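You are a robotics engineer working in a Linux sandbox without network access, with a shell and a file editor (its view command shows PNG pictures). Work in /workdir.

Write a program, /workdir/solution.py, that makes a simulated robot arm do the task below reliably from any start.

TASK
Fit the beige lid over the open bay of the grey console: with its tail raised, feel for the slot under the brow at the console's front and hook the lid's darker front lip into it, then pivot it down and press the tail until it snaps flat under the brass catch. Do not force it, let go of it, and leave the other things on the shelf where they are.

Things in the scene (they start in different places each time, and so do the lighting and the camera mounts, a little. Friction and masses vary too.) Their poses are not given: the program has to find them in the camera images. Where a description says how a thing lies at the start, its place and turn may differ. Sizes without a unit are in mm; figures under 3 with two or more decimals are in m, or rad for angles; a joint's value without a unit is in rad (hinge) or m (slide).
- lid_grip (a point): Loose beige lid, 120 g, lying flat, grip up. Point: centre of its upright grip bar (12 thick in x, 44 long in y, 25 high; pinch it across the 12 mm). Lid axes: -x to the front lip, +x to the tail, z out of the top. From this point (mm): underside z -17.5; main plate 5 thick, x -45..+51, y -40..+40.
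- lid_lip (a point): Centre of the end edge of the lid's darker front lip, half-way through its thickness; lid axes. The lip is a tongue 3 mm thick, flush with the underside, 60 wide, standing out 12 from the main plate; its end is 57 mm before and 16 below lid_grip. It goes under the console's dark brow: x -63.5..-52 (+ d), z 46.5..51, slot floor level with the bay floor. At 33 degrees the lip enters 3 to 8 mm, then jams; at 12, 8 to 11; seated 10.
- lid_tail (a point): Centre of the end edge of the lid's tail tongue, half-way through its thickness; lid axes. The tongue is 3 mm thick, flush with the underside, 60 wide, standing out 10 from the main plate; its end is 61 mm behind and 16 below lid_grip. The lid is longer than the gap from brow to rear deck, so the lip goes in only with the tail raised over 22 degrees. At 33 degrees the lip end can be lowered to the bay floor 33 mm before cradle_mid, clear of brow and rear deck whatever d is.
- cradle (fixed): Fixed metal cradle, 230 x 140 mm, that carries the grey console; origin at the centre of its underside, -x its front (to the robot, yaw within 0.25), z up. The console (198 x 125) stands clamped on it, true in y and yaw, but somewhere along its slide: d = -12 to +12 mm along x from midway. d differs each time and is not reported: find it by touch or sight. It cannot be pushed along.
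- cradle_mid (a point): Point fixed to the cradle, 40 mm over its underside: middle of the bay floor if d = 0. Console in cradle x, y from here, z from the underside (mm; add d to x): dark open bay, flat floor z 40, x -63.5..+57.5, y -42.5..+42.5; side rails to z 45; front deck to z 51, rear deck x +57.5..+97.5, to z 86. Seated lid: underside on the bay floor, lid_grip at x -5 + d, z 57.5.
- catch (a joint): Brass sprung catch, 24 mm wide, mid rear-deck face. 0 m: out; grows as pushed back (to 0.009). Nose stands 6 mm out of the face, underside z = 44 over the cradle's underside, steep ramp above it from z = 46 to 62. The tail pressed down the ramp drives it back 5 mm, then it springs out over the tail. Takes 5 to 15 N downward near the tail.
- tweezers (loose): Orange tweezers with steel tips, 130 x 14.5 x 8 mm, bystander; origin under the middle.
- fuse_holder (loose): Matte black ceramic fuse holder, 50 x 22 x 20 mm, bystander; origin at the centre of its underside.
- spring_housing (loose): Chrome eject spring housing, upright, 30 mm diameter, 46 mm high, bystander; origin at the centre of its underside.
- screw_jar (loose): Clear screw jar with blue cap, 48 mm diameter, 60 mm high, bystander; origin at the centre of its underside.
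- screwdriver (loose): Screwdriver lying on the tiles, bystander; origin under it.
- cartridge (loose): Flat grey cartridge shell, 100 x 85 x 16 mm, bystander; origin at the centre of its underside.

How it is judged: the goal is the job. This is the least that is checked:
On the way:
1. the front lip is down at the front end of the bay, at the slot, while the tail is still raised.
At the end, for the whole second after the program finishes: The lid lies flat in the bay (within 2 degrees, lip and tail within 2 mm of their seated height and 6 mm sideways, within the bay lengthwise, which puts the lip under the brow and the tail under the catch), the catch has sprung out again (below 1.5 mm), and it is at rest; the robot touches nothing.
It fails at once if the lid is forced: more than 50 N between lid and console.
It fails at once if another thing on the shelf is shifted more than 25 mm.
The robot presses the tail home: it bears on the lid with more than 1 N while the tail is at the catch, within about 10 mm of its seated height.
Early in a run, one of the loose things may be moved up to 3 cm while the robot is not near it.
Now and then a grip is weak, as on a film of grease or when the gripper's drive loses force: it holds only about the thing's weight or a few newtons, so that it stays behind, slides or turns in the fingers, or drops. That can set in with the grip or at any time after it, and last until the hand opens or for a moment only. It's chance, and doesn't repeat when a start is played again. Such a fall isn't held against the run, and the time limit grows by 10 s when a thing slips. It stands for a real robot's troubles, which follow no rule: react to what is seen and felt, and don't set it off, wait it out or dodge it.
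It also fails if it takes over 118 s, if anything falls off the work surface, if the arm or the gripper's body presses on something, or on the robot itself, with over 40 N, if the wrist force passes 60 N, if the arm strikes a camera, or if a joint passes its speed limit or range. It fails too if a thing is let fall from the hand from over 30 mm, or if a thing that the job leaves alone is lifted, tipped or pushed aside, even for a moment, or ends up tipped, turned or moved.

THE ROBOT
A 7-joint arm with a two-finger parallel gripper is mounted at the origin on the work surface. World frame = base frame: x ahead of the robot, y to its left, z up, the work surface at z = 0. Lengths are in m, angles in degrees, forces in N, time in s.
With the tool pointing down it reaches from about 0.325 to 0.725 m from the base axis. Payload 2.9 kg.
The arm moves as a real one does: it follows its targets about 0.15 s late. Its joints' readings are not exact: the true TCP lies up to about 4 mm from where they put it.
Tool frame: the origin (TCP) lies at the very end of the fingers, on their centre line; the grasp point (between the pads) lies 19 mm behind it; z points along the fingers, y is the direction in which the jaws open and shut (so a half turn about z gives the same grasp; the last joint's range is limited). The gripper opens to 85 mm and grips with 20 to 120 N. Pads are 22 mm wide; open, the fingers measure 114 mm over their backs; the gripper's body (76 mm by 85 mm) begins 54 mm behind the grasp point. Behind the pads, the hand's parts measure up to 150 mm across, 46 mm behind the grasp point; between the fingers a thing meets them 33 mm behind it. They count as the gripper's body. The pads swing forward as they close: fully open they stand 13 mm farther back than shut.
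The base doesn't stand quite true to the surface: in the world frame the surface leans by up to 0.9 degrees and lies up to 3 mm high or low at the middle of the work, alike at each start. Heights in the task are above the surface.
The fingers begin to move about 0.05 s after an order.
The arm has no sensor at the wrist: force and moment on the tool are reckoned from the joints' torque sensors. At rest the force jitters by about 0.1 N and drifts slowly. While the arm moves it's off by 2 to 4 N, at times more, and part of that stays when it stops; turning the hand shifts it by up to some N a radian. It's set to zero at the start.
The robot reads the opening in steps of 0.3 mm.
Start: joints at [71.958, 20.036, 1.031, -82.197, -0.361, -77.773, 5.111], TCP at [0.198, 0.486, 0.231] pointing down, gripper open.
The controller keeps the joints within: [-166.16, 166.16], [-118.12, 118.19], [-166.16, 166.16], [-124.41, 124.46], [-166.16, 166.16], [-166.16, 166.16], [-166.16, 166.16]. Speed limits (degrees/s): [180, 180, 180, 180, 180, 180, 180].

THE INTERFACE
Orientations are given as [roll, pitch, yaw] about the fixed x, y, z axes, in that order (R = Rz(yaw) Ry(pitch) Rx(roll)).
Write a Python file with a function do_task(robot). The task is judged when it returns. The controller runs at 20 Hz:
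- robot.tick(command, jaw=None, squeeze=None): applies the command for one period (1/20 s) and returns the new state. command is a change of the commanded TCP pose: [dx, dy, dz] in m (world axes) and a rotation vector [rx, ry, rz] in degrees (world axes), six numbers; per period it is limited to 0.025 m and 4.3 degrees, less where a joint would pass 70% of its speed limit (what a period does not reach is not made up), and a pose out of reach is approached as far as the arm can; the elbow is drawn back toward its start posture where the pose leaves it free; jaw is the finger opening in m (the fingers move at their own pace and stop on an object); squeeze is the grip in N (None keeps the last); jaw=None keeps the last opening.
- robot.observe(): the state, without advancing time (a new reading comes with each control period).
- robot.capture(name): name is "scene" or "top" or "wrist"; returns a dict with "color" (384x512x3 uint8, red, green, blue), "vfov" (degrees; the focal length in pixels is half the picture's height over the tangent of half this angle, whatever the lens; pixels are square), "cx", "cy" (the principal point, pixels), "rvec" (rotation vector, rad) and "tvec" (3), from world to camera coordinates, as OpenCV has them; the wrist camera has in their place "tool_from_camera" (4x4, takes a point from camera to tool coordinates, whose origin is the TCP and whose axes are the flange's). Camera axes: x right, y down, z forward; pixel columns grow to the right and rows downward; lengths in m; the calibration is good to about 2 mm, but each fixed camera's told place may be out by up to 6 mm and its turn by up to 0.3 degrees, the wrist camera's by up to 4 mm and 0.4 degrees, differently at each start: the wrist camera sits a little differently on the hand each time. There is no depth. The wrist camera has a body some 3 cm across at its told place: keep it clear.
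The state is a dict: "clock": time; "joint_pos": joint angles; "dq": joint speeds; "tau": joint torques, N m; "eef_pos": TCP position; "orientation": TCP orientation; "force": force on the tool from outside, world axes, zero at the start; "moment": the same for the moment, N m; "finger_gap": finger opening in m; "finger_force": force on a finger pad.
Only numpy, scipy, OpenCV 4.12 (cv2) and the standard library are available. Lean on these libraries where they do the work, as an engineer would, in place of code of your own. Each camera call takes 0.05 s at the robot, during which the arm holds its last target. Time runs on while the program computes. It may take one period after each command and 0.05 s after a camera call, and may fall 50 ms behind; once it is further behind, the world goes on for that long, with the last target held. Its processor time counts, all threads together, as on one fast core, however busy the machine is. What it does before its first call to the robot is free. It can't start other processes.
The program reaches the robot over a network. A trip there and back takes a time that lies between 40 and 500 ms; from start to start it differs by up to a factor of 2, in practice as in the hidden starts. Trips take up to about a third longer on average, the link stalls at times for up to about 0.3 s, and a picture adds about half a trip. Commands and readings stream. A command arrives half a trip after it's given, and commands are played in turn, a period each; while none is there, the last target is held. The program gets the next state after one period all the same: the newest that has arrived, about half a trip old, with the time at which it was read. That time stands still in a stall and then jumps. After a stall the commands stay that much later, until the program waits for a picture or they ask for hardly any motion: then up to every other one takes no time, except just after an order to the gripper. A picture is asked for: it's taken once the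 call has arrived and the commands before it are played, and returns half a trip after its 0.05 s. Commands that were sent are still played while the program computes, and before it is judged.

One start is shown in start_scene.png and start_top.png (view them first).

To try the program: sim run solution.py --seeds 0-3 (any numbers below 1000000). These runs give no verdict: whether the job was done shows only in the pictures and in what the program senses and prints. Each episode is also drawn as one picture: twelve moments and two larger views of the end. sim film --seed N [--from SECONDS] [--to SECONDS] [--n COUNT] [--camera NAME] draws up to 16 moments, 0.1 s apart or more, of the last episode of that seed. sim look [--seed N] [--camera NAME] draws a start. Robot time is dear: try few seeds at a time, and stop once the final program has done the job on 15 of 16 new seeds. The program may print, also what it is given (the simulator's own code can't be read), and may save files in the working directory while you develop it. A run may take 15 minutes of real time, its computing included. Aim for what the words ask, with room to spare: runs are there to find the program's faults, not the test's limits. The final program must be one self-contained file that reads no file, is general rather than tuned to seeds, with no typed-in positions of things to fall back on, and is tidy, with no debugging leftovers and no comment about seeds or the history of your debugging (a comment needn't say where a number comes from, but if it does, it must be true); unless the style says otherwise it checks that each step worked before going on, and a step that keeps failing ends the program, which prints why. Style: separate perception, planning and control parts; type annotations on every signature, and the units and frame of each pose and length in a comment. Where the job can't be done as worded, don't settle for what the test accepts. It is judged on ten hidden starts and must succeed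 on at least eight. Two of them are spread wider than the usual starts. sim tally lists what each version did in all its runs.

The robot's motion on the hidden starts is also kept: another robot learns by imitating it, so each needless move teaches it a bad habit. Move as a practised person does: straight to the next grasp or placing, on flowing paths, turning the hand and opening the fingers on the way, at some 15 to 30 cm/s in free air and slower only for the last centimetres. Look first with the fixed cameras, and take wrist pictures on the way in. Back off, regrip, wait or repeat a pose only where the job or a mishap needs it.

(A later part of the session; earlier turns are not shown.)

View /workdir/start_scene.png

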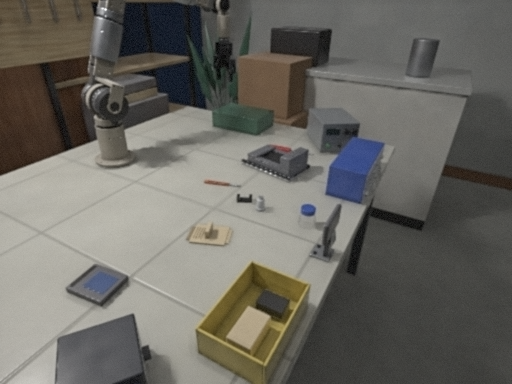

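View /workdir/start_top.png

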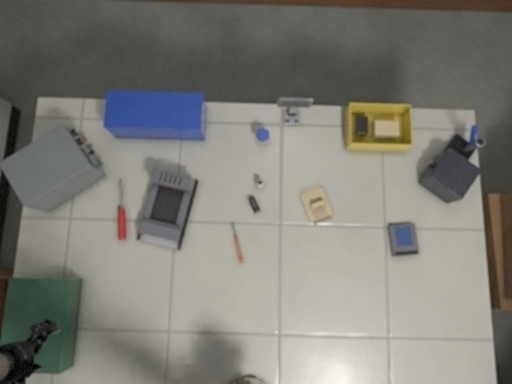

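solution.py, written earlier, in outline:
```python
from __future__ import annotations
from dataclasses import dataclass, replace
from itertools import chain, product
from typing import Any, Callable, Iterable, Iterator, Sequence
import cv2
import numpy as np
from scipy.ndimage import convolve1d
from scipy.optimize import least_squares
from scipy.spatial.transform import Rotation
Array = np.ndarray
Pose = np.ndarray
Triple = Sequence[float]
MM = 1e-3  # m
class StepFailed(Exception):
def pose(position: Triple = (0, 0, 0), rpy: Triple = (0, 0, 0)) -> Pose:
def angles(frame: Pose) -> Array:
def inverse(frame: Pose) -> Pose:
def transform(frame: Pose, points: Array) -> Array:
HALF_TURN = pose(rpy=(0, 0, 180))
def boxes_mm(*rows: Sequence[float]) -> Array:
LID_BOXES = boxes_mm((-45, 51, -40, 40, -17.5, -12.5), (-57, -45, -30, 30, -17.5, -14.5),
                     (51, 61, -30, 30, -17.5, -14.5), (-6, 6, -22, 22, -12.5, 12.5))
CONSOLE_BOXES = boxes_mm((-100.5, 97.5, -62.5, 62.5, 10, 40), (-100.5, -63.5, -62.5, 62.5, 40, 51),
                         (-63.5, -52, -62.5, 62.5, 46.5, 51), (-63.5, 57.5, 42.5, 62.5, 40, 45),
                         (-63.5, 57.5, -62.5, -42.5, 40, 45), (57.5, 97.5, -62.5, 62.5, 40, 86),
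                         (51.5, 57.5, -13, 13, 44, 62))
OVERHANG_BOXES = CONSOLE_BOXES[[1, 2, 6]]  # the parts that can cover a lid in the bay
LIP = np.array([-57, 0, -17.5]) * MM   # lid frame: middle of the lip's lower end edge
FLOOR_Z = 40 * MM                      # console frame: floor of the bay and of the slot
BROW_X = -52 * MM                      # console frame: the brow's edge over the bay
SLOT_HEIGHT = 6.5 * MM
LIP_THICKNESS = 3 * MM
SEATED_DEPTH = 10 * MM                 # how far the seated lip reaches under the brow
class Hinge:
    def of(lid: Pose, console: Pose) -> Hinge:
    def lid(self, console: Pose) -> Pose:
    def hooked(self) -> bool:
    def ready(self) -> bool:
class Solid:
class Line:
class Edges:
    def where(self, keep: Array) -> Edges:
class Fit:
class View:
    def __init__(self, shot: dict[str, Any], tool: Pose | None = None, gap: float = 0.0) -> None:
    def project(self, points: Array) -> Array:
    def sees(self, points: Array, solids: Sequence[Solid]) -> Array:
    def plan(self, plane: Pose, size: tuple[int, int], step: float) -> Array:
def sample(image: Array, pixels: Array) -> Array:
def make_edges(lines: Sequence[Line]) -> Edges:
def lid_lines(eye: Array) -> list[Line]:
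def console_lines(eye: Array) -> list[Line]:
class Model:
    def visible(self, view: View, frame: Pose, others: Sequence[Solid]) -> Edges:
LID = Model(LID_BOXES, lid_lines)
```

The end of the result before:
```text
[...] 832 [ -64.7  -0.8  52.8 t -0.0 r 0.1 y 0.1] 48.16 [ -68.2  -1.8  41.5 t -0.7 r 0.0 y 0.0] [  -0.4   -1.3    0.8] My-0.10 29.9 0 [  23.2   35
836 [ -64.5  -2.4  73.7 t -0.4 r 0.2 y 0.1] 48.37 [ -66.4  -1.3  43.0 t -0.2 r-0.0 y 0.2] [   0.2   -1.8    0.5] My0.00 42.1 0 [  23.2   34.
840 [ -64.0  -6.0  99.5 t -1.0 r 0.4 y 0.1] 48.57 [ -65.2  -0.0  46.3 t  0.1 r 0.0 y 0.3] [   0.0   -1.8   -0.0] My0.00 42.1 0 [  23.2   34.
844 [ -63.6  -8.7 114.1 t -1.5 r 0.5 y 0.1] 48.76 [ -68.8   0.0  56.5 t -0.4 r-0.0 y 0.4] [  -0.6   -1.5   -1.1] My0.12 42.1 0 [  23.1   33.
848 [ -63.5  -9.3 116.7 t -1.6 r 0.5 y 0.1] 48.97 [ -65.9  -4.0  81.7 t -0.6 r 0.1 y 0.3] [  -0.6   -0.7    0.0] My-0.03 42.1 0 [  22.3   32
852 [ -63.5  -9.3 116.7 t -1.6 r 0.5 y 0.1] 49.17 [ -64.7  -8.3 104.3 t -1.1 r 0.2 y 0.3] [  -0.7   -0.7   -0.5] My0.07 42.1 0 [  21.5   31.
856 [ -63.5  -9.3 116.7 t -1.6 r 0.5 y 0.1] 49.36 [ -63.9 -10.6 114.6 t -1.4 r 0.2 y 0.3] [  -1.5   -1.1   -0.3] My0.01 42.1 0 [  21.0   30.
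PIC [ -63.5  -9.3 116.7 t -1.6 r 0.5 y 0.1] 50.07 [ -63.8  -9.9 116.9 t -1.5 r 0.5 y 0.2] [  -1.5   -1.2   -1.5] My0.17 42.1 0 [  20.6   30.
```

```bash
cd /workdir && ls -lt d | head -40; cat > ray.py <<'E'
from solution import *
import pickle,sys
np.set_printoptions(precision=1,suppress=True,linewidth=220)
H=lambda h:'[%6.1f %5.1f %5.1f t%5.1f r%4.1f y%4.1f]'%(h.x*1e3,h.y*1e3,h.z*1e3,h.tilt,h.roll,h.yaw)
for f in sys.argv[1:]:
    try:
        s0,shots,log,(C,G)=pickle.load(open(f,'rb'))
    except Exception as e: continue
    print(f, C[:3,3]*1e3, angles(C))
    for n,c,s,i in shots[2:]:
        if n!='wrist': continue
        T=pose(s['eef_pos'],s['orientation']);v=View(c,T,s['finger_gap'])
        try:
            if s['finger_gap']<0.02: lid=locate_held_lid(v,T@inverse(G),C)
            else: lid=locate_loose_lid(v,C,Hinge(-.062,0,.04,0).lid(C))
            con=locate_console(v,C,lid,False)
        except StepFailed as e: print('  ',e);continue
        h=Hinge.of(lid,con);eye=transform(inverse(con),v.camera[:3,3]);r=np.array([h.x,h.y,h.z])-eye
        print('  ',i,H(h),'eye',eye*1e3,'ray',r/-r[2],'lid in tool',(inverse(T)@lid)[:3,3]*1e3,'con',con[:3,3]*1e3,angles(con))
E
python3 ray.py $(ls -t d/r_*.pk | head -14)
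```

```text
total 76128
-rw-r--r-- 1 agent agent 7017891 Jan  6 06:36 r_27869.pk
-rw-r--r-- 1 agent agent 3848459 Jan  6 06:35 r_02746.pk
-rw-r--r-- 1 agent agent 3861791 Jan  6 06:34 r_64478.pk
-rw-r--r-- 1 agent agent 3204468 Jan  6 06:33 r_21293.pk
-rw-r--r-- 1 agent agent 3189318 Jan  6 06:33 r_66931.pk
-rw-r--r-- 1 agent agent 3897538 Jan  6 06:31 r_72656.pk
-rw-r--r-- 1 agent agent 3883600 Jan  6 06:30 r_58786.pk
-rw-r--r-- 1 agent agent 3231747 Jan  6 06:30 r_60550.pk
-rw-r--r-- 1 agent agent 3230535 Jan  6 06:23 r_12313.pk
-rw-r--r-- 1 agent agent 3198408 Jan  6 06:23 r_00091.pk
-rw-r--r-- 1 agent agent 3214770 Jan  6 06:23 r_73958.pk
-rw-r--r-- 1 agent agent 3178410 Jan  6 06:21 r_14051.pk
-rw-r--r-- 1 agent agent 3169320 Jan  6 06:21 r_06504.pk
-rw-r--r-- 1 agent agent 5671099 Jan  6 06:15 r_82773.pk
-rw-r--r-- 1 agent agent 3220839 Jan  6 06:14 r_46972.pk
-rw-r--r-- 1 agent agent 4964150 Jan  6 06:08 r_02089.pk
-rw-r--r-- 1 agent agent 6213995 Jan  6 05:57 e_671.pk
-rw-r--r-- 1 agent agent 6178271 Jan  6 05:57 e_595.pk
-rw-r--r-- 1 agent agent 1770952 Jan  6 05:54 p1.pk
-rw-r--r-- 1 agent agent 1770952 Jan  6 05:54 p0.pk
d/r_27869.pk [555.2 174.2  -1.5] [ 0.6 -1.3  6.9]
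   260 [ -61.0 -11.3  44.4 t  5.4 r-3.5 y 3.2] eye [-15.   72.5 303.7] ray [-0.2 -0.3 -1. ] lid in tool [ 7.6 -3.1 94.7] con [553.8 172.5  -1.3] [ 0.7 -1.4  6.7]
   310 [ -61.3 -11.1  43.9 t  5.4 r-2.5 y 3.5] eye [-42.3  80.4 195.9] ray [-0.1 -0.6 -1. ] lid in tool [ 3.2  0.5 -5.7] con [553.8 174.6  -1.1] [ 0.7 -1.   6.9]
   357 [ -46.8   0.3  75.5 t 27.6 r 0.5 y 0.2] eye [-84.   82.5 229.3] ray [ 0.2 -0.5 -1. ] lid in tool [ 3.4  0.5 -5.8] con [555.3 174.   -0.3] [ 0.6 -1.1  6.9]
   448 [ -59.7  -1.3  44.2 t 28.5 r 0.8 y-0.1] eye [-97.4  81.5 197.1] ray [ 0.2 -0.5 -1. ] lid in tool [ 3.7  0.7 -6.3] con [556.  174.3  -1.2] [ 0.6 -1.3  6.9]
   558 [ -62.7  -3.5  43.4 t  4.3 r-3.3 y 0.6] eye [-19.6  73.8 268.4] ray [-0.2 -0.3 -1. ] lid in tool [10.6 -0.9 61.2] con [553.4 175.8  -0.8] [ 0.7 -1.2  6.8]
   604 [ -62.8  -3.1  43.9 t  3.8 r-2.5 y 0.6] eye [-35.4  89.8 196.3] ray [-0.2 -0.6 -1. ] lid in tool [-0.3  0.6 -4.9] con [553.9 174.7  -1.1] [ 0.7 -1.1  6.9]
   652 [ -47.2  -0.1  75.3 t 27.9 r 0.4 y 0.4] eye [-86.2  84.8 229.5] ray [ 0.3 -0.6 -1. ] lid in tool [-0.2  0.4 -5. ] con [555.2 174.7  -0.5] [ 0.6 -1.1  6.9]
   740 [ -60.0  -0.3  44.4 t 28.4 r 0.6 y-0.3] eye [-98.4  84.9 197.8] ray [ 0.3 -0.6 -1. ] lid in tool [ 0.5  0.8 -5.7] con [556.  174.3  -1.1] [ 0.6 -1.3  6.9]
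   858 [ -63.2  -2.2  42.7 t -1.3 r-0.8 y-0.2] eye [-19.1  74.4 268.2] ray [-0.2 -0.3 -1. ] lid in tool [10.5  0.4 67.4] con [553.5 175.5  -0.8] [ 0.8 -1.3  6.9]
d/r_02746.pk [ 636.5 -190.     0.1] [ 0.6  0.2 -1.3]
   226 [ -51.9  11.1  42.3 t 22.6 r 0.6 y-2.4] eye [-22.3  60.  303.9] ray [-0.1 -0.2 -1. ] lid in tool [35.8 -1.5 81.5] con [ 637.2 -188.6   -1.6] [ 0.7 -0.3 -1.1]
   309 [ -45.0  -1.2  71.1 t 28.2 r-0.0 y 0.2] eye [-85.   84.3 228.6] ray [ 0.3 -0.5 -1. ] lid in tool [-1.9 -0.4 -2.8] con [ 637.  -190.2   -1.6] [ 0.5 -0.3 -1.2]
   390 [ -58.4   1.0  38.7 t 30.0 r 0.2 y 0.5] eye [-102.9   85.8  194.9] ray [ 0.3 -0.5 -1. ] lid in tool [-1.5 -0.1 -3.3] con [ 635.9 -189.8    0.7] [ 0.5  0.6 -1.4]
   501 [ -63.6  -2.8  41.7 t -0.2 r-0.5 y 0.3] eye [-24.1  73.3 268.3] ray [-0.2 -0.3 -1. ] lid in tool [10.2 -0.3 67.3] con [ 637.5 -189.3   -0.9] [ 0.5 -0.2 -1.1]
d/r_64478.pk [ 589.1 -157.7   -1.3] [  0.7  -0.9 -11. ]
   190 [ -88.5 212.4   7.3 t  6.8 r-9.2 y-37.8] eye [-30.1 196.4 302.2] ray [-0.2  0.1 -1. ] lid in tool [ 70.5 -23.8 128.6] con [ 588.6 -156.5   -0.9] [  0.7  -1.  -11. ]
   301 [ -47.5  10.9  74.9 t 26.8 r-1.2 y-0.4] eye [-79.3  94.5 232.7] ray [ 0.2 -0.5 -1. ] lid in tool [ 3.6 -1.9 -3.4] con [ 589.5 -158.2   -2.8] [  0.8  -1.5 -11. ]
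   400 [ -58.7  -0.7  41.2 t 30.6 r 0.4 y 0.2] eye [-100.6   79.4  198.4] ray [ 0.3 -0.5 -1. ] lid in tool [ 3.9 -1.4 -3.9] con [ 587.7 -157.4   -1.6] [  0.6  -0.7 -11. ]
   523 [ -63.2   0.2  42.8 t -1.3 r-0.7 y-0.3] eye [-17.5  76.2 268.8] ray [-0.2 -0.3 -1. ] lid in tool [10.7 -1.5 67.8] con [ 588.5 -156.5   -1.3] [  0.7  -1.3 -10.9]
d/r_21293.pk [453.5 201.2  -1.4] [ 0.8 -0.  -4.7]
   217 [ -50.1  -3.2  75.7 t 28.0 r-1.2 y 2.0] eye [-89.6  80.1 230.6] ray [ 0.3 -0.5 -1. ] lid in tool [ 2.2 -1.1 -4.7] con [452.1 200.7  -3.1] [ 0.8 -0.  -4.6]
   300 [ -59.6  -0.1  40.5 t 28.6 r 0.6 y 0.0] eye [-97.5  80.7 195.7] ray [ 0.2 -0.5 -1. ] lid in tool [ 2.8 -0.9 -6. ] con [452.7 201.3  -1.8] [ 0.8 -0.  -4.7]
   413 [ -61.3   0.9  41.7 t  0.1 r-0.6 y 0.1] eye [-24.   75.2 269.9] ray [-0.2 -0.3 -1. ] lid in tool [12.2  0.1 68.7] con [451.1 202.2  -2.7] [ 0.6  0.1 -4.7]
d/r_66931.pk [ 494.2 -274.8   -5.8] [ 0.  -0.8 -2.6]
   195 [ -43.3   8.4  80.4 t 26.9 r-2.5 y 0.4] eye [-44.2 -74.6 253.1] ray [ 0.   0.5 -1. ] lid in tool [-0.5  3.1 -6.1] con [ 492.3 -275.    -5.8] [ 0.1 -1.  -2.5]
   273 [ -58.6  -1.2  42.2 t 28.4 r-0.7 y 0.7] eye [-62.5 -88.  212.6] ray [ 0.   0.5 -1. ] lid in tool [-0.2  2.7 -6.3] con [ 491.9 -274.6   -7.1] [ 0.1 -0.8 -2.6]
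   388 [ -62.8  -2.1  42.6 t -0.9 r-0.2 y 0.3] eye [ 16.8 -75.5 273.6] ray [-0.3  0.3 -1. ] lid in tool [ 9.7  2.  71.7] con [ 491.1 -273.9   -5.4] [ 0.2 -0.9 -2.4]
d/r_72656.pk [ 575.8 -332.    -8.1] [ 0.1 -0.7 14. ]
   226 [ -48.6  -3.6  85.0 t 27.1 r-0.1 y 1.3] eye [-84.1  80.9 240. ] ray [ 0.2 -0.5 -1. ] lid in tool [-0.9 -2.2 -6.7] con [ 574.6 -332.5   -9.4] [-0.1 -0.6 13.9]
   458 [ -63.2   3.6  41.6 t  5.2 r 0.3 y-0.1] eye [-19.1  76.3 276.7] ray [-0.2 -0.3 -1. ] lid in tool [12.2 -4.3 70. ] con [ 573.8 -332.6   -8.8] [ 0.2 -0.7 14.1]
   505 [ -63.4   7.7  40.6 t  5.6 r 0.5 y-0.1] eye [-38.4  91.6 198.8] ray [-0.2 -0.5 -1. ] lid in tool [-0.4 -2.  -5.3] con [ 575.1 -338.4   -8.4] [ 0.1 -0.6 14. ]
   582 [ -63.0  -2.7  42.2 t -0.9 r-0.1 y 0.1] eye [-18.9  72.2 276.4] ray [-0.2 -0.3 -1. ] lid in tool [ 9.6 -1.5 74.9] con [ 573.2 -332.6   -8.3] [ 0.1 -0.9 14.1]
d/r_58786.pk [ 527.1 -151.1   -7.9] [ 0.2 -1.3 -4.3]
   the wrist camera shows no console where it should be
   323 [ -48.7  13.3  83.4 t 26.3 r-1.3 y-1.6] eye [-52.2 -69.3 254.2] ray [ 0.   0.5 -1. ] lid in tool [ 0.3 -0.  -7. ] con [ 527.4 -151.3   -6.7] [ 0.2 -1.5 -4.2]
   407 [ -59.0  -0.4  43.3 t 28.5 r-0.5 y 0.4] eye [-66.6 -86.5 214.4] ray [ 0.   0.5 -1. ] lid in tool [-1.1 -0.5 -5.3] con [ 527.5 -151.    -7.6] [ 0.3 -1.3 -4.3]
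   559 [ -63.2  -0.5  42.7 t -0.4 r-0.4 y-0.6] eye [ 16.  -74.5 275.6] ray [-0.3  0.3 -1. ] lid in tool [ 9.3  2.4 72.8] con [ 524.1 -150.2   -7.2] [ 0.4 -0.4 -4.1]
d/r_60550.pk [622.5 269.4   5.4] [ 0.5 -1.1 -0.2]
   223 [ -57.4  -6.4  67.9 t 26.4 r-2.2 y 0.8] eye [-57.6 -84.6 238.6] ray [ 0.   0.5 -1. ] lid in tool [ 3.5 -0.2 -7.7] con [623.7 269.7  10.2] [ 0.5 -1.7 -0.2]
   326 [ -58.7   0.4  40.7 t 29.6 r-0.1 y 0.0] eye [-67.4 -83.2 208.7] ray [ 0.1  0.5 -1. ] lid in tool [ 3.6 -0.3 -7.6] con [622.7 269.3   5.9] [ 0.5 -0.8 -0.2]
   458 [ -62.3   2.3  42.8 t -1.1 r-0.6 y-0.5] eye [ 14.9 -71.  263.6] ray [-0.3  0.3 -1. ] lid in tool [ 9.2 -1.3 61.4] con [622.7 270.4   4.8] [ 0.6 -1.1  0.1]
d/r_12313.pk [584.5 217.8   4.6] [  0.6   0.3 -12.3]
   245 [ -40.0  -9.5  71.6 t 30.1 r-1.4 y 0.6] eye [-53.2 -87.2 241.9] ray [ 0.1  0.5 -1. ] lid in tool [ 4.4 -1.2 -6.9] con [585.3 218.2   5. ] [  0.6   0.2 -12.1]
   319 [ -58.7  -0.1  40.1 t 30.0 r-1.6 y 1.9] eye [-70.3 -77.6 210.6] ray [ 0.1  0.5 -1. ] lid in tool [ 4.4 -1.5 -6.7] con [585.9 217.8   5.4] [  0.9   0.3 -12.3]
   456 [ -64.1   1.0  41.5 t  0.7 r-0.7 y 0.1] eye [  7.  -70.7 266.1] ray [-0.3  0.3 -1. ] lid in tool [ 9.4 -1.1 62.6] con [586.3 216.3   2.9] [  0.7   0.7 -12.4]
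d/r_00091.pk [689.4 -76.    2.2] [ 0.3 -0.   0.2]
   175 [ -25.9   6.5  73.4 t 29.2 r 2.1 y 0.6] eye [-69.3  94.3 227.7] ray [ 0.3 -0.6 -1. ] lid in tool [-2.6  2.6 -3.5] con [693.3 -77.    0.1] [ 0.4 -1.   0.3]
   284 [ -57.6  -2.4  38.7 t 32.0 r 0.2 y 0.6] eye [-106.7   90.2  188.2] ray [ 0.3 -0.6 -1. ] lid in tool [-2.4  2.8 -3.8] con [691.6 -76.    3.7] [ 0.3 -0.   0.1]
   403 [ -63.1  -0.7  42.5 t -0.3 r-0.2 y-0.0] eye [-26.7  74.3 268.1] ray [-0.2 -0.3 -1. ] lid in tool [ 9.6  3.6 65.9] con [692.9 -75.2  -0.3] [ 0.2 -0.3  0.4]
d/r_73958.pk [535.  139.8  -4.3] [ 0.3 -1.1  9. ]
   206 [ -45.0   7.9  80.1 t 28.8 r-1.8 y 0.2] eye [-53.8 -75.2 251.9] ray [ 0.1  0.5 -1. ] lid in tool [-0.8 -0.6 -5.9] con [535.4 139.5  -4.5] [ 0.4 -1.3  9. ]
   289 [ -58.9  -1.2  42.2 t 30.7 r-0.2 y-0.2] eye [-71.6 -88.1 210.9] ray [ 0.1  0.5 -1. ] lid in tool [-0.3 -0.9 -6.8] con [535.9 139.9  -3.8] [ 0.4 -1.1  9.1]
   430 [ -61.3   1.7  43.6 t -1.0 r-0.4 y 0.1] eye [ 17.  -70.2 272.9] ray [-0.3  0.3 -1. ] lid in tool [10.3 -0.9 69.9] con [533.3 138.3  -4.6] [ 0.4 -1.   9.1]
d/r_14051.pk [571.4 253.4   3.3] [ 0.2 -1.  10.9]
   184 [ -35.3  -3.0  73.0 t 29.2 r-3.1 y 1.8] eye [-40.4 -85.6 243.6] ray [ 0.   0.5 -1. ] lid in tool [-0.7  1.5 -8.3] con [569.2 254.9   1.3] [ 0.3 -1.1 11.1]
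   269 [ -58.5   1.7  41.1 t 30.2 r-0.3 y 0.2] eye [-66.6 -86.4 207.7] ray [ 0.   0.5 -1. ] lid in tool [-0.3  1.2 -9.4] con [570.4 253.4   2.7] [ 0.4 -1.1 10.9]
   370 [ -62.4  -1.0  42.2 t -0.8 r-0.6 y 0.0] eye [ 15.1 -74.1 264.8] ray [-0.3  0.3 -1. ] lid in tool [ 8.8 -1.2 62.9] con [569.8 254.7   3.4] [ 0.6 -0.8 10.9]
d/r_06504.pk [ 582.6 -281.7   -2.2] [  0.5   0.1 -12.1]
   167 [ -35.2  11.4  80.4 t 29.3 r 0.6 y 0.6] eye [-75.5  96.3 230.5] ray [ 0.3 -0.6 -1. ] lid in tool [ 0.2 -0.1 -8.8] con [ 582.2 -283.2   -5.1] [  0.6  -0.5 -12.2]
   257 [ -58.0  -1.4  38.4 t 31.3 r 0.1 y 0.1] eye [-102.1   85.8  186. ] ray [ 0.3 -0.6 -1. ] lid in tool [ 0.1 -0.1 -9. ] con [ 582.3 -281.6   -2. ] [  0.6   0.2 -12.1]
   355 [ -62.6  -0.5  42.5 t -0.6 r-0.5 y-0.1] eye [-22.7  75.4 270.8] ray [-0.2 -0.3 -1. ] lid in tool [10.3  1.6 69.2] con [ 583.8 -281.3   -3.6] [  0.5  -0.6 -11.9]
d/r_82773.pk [ 527.6 -224.    -3.8] [ 0.3 -1.8  2.2]
   169 [ -40.1   2.8  81.5 t 28.2 r-1.7 y 2.0] eye [-41.6 -80.8 248.5] ray [ 0.   0.5 -1. ] lid in tool [ -0.4   0.1 -11.2] con [ 526.9 -224.6   -4.6] [ 0.3 -1.8  2.3]
   243 [ -58.9  -3.2  43.1 t 29.1 r-0.6 y 0.5] eye [-64.2 -89.4 206.2] ray [ 0.   0.5 -1. ] lid in tool [  0.   -0.4 -13.3] con [ 527.7 -223.9   -3.6] [ 0.3 -1.6  2.2]
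   276 [ -42.8  -0.9  74.8 t 29.3 r-0.5 y 0.2] eye [-48.7 -87.4 239. ] ray [ 0.   0.5 -1. ] lid in tool [ -0.1   0.1 -12.2] con [ 527.9 -223.7   -3.6] [ 0.3 -1.9  2.3]
   343 [ -55.5  -2.3  43.0 t 29.6 r 0.3 y-0.8] eye [-62.6 -90.2 204.4] ray [ 0.   0.5 -1. ] lid in tool [  0.2  -0.  -14.2] con [ 527.6 -224.    -3.8] [ 0.3 -1.8  2.2]
   436 [ -60.4  -2.8  43.7 t -1.3 r-0.4 y 0.1] eye [ 15.5 -74.5 269.4] ray [-0.3  0.3 -1. ] lid in tool [10.9 -4.  66.7] con [ 527.4 -223.9   -1.5] [ 0.4 -1.3  2.2]
   585 [ -60.8  -1.7  44.2 t -1.3 r-0.4 y 0.0] eye [ -2.1  65.3 305.8] ray [-0.2 -0.3 -1. ] lid in tool [ 18.8 -13.1 103. ] con [ 527.4 -217.4   -3.5] [ 0.4 -1.3  2.6]
```

```bash
cd /workdir && cat > ray2.py <<'E'
from solution import *
import pickle,sys
for f in sys.argv[1:]:
    try: s0,shots,log,(C,G)=pickle.load(open(f,'rb'))
    except Exception as e: continue
    n,c,s,i=shots[-1];n2,c2,s2,i2=shots[-2]
    if s2['finger_gap']>.02: continue
    T=pose(s['eef_pos'],s['orientation']);v=View(c,T,s['finger_gap'])
    lid=locate_loose_lid(v,C,Hinge(-.062,0,.04,0).lid(C));con=locate_console(v,C,lid,False);e=Hinge.of(lid,con)
    T2=pose(s2['eef_pos'],s2['orientation']);v2=View(c2,T2,.01);h=Hinge.of(T2@inverse(G),C)
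    eye=transform(inverse(C),v2.camera[:3,3]);r=np.array([h.x,h.y,h.z])-eye;r/=-r[2]
    rows=[(Hinge.of(pose(s['eef_pos'],s['orientation'])@inverse(G),C),s) for _,_,s in log[i2:i] if s['finger_gap']<.013]
    at5=min(rows,key=lambda r:abs(r[0].tilt-4))[0]; last=max(rows,key=lambda r:r[1]['force'][2])[0]
    mid=lambda h:(h.y+0.06*np.radians(h.yaw))*1e3
    print(f,'side %+d'%np.sign(eye[1]),'seen y %.1f z %.1f t %.1f corr %.1f'%(h.y*1e3,h.z*1e3,h.tilt,r[1]*(h.z-.0405)*1e3),'| felt@4 %.1f felt end %.1f z %.1f| end %.1f | err %.1f'%(mid(at5),mid(last),last.z*1e3,mid(e),mid(e)-mid(last)))
E
python3 ray2.py $(ls -t d/r_*.pk | head -16)
```

```text
d/r_27869.pk side +1 seen y -0.3 z 44.5 t 28.3 corr -2.2 | felt@4 -0.6 felt end -0.7 z 44.3| end -2.3 | err -1.6
d/r_02746.pk side +1 seen y 1.3 z 40.0 t 29.5 corr 0.3 | felt@4 -1.1 felt end -1.1 z 41.7| end -2.5 | err -1.4
d/r_64478.pk side +1 seen y -0.5 z 42.1 t 30.1 corr -0.8 | felt@4 1.4 felt end 1.2 z 42.5| end -0.1 | err -1.3
d/r_21293.pk side +1 seen y -0.1 z 40.5 t 28.6 corr 0.0 | felt@4 0.0 felt end 1.7 z 42.0| end 1.0 | err -0.7
d/r_66931.pk side -1 seen y -1.1 z 42.4 t 28.4 corr 1.0 | felt@4 -1.3 felt end -0.9 z 43.8| end -1.8 | err -0.9
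d/r_72656.pk side +1 seen y 1.6 z 40.4 t 5.7 corr 0.0 | felt@4 1.1 felt end -2.7 z 42.1| end -2.6 | err 0.1
d/r_58786.pk side -1 seen y -0.5 z 43.5 t 28.4 corr 1.5 | felt@4 0.0 felt end -1.7 z 41.4| end -1.2 | err 0.5
d/r_60550.pk side -1 seen y 0.3 z 41.5 t 29.0 corr 0.5 | felt@4 1.3 felt end 2.5 z 42.2| end 1.8 | err -0.8
d/r_12313.pk side -1 seen y -0.1 z 40.2 t 29.9 corr -0.1 | felt@4 -0.6 felt end 1.3 z 42.3| end 1.1 | err -0.2
d/r_00091.pk side +1 seen y -2.4 z 38.9 t 31.9 corr 1.0 | felt@4 0.6 felt end 0.6 z 41.4| end -0.8 | err -1.4
d/r_73958.pk side -1 seen y -1.3 z 42.4 t 30.4 corr 1.0 | felt@4 -0.3 felt end 2.4 z 43.5| end 1.8 | err -0.6
d/r_14051.pk side -1 seen y 1.7 z 41.1 t 30.1 corr 0.3 | felt@4 -1.0 felt end -0.6 z 42.9| end -1.0 | err -0.5
d/r_06504.pk side +1 seen y -1.4 z 38.8 t 31.1 corr 1.0 | felt@4 0.7 felt end 0.1 z 41.3| end -0.6 | err -0.7
d/r_46972.pk side +1 seen y -0.5 z 41.0 t 31.0 corr -0.3 | felt@4 -0.2 felt end -0.7 z 42.6| end -1.8 | err -1.2
d/r_02089.pk side +1 seen y 0.9 z 41.8 t -0.2 corr -0.8 | felt@4 0.6 felt end 0.7 z 41.7| end -0.8 | err -1.6
```

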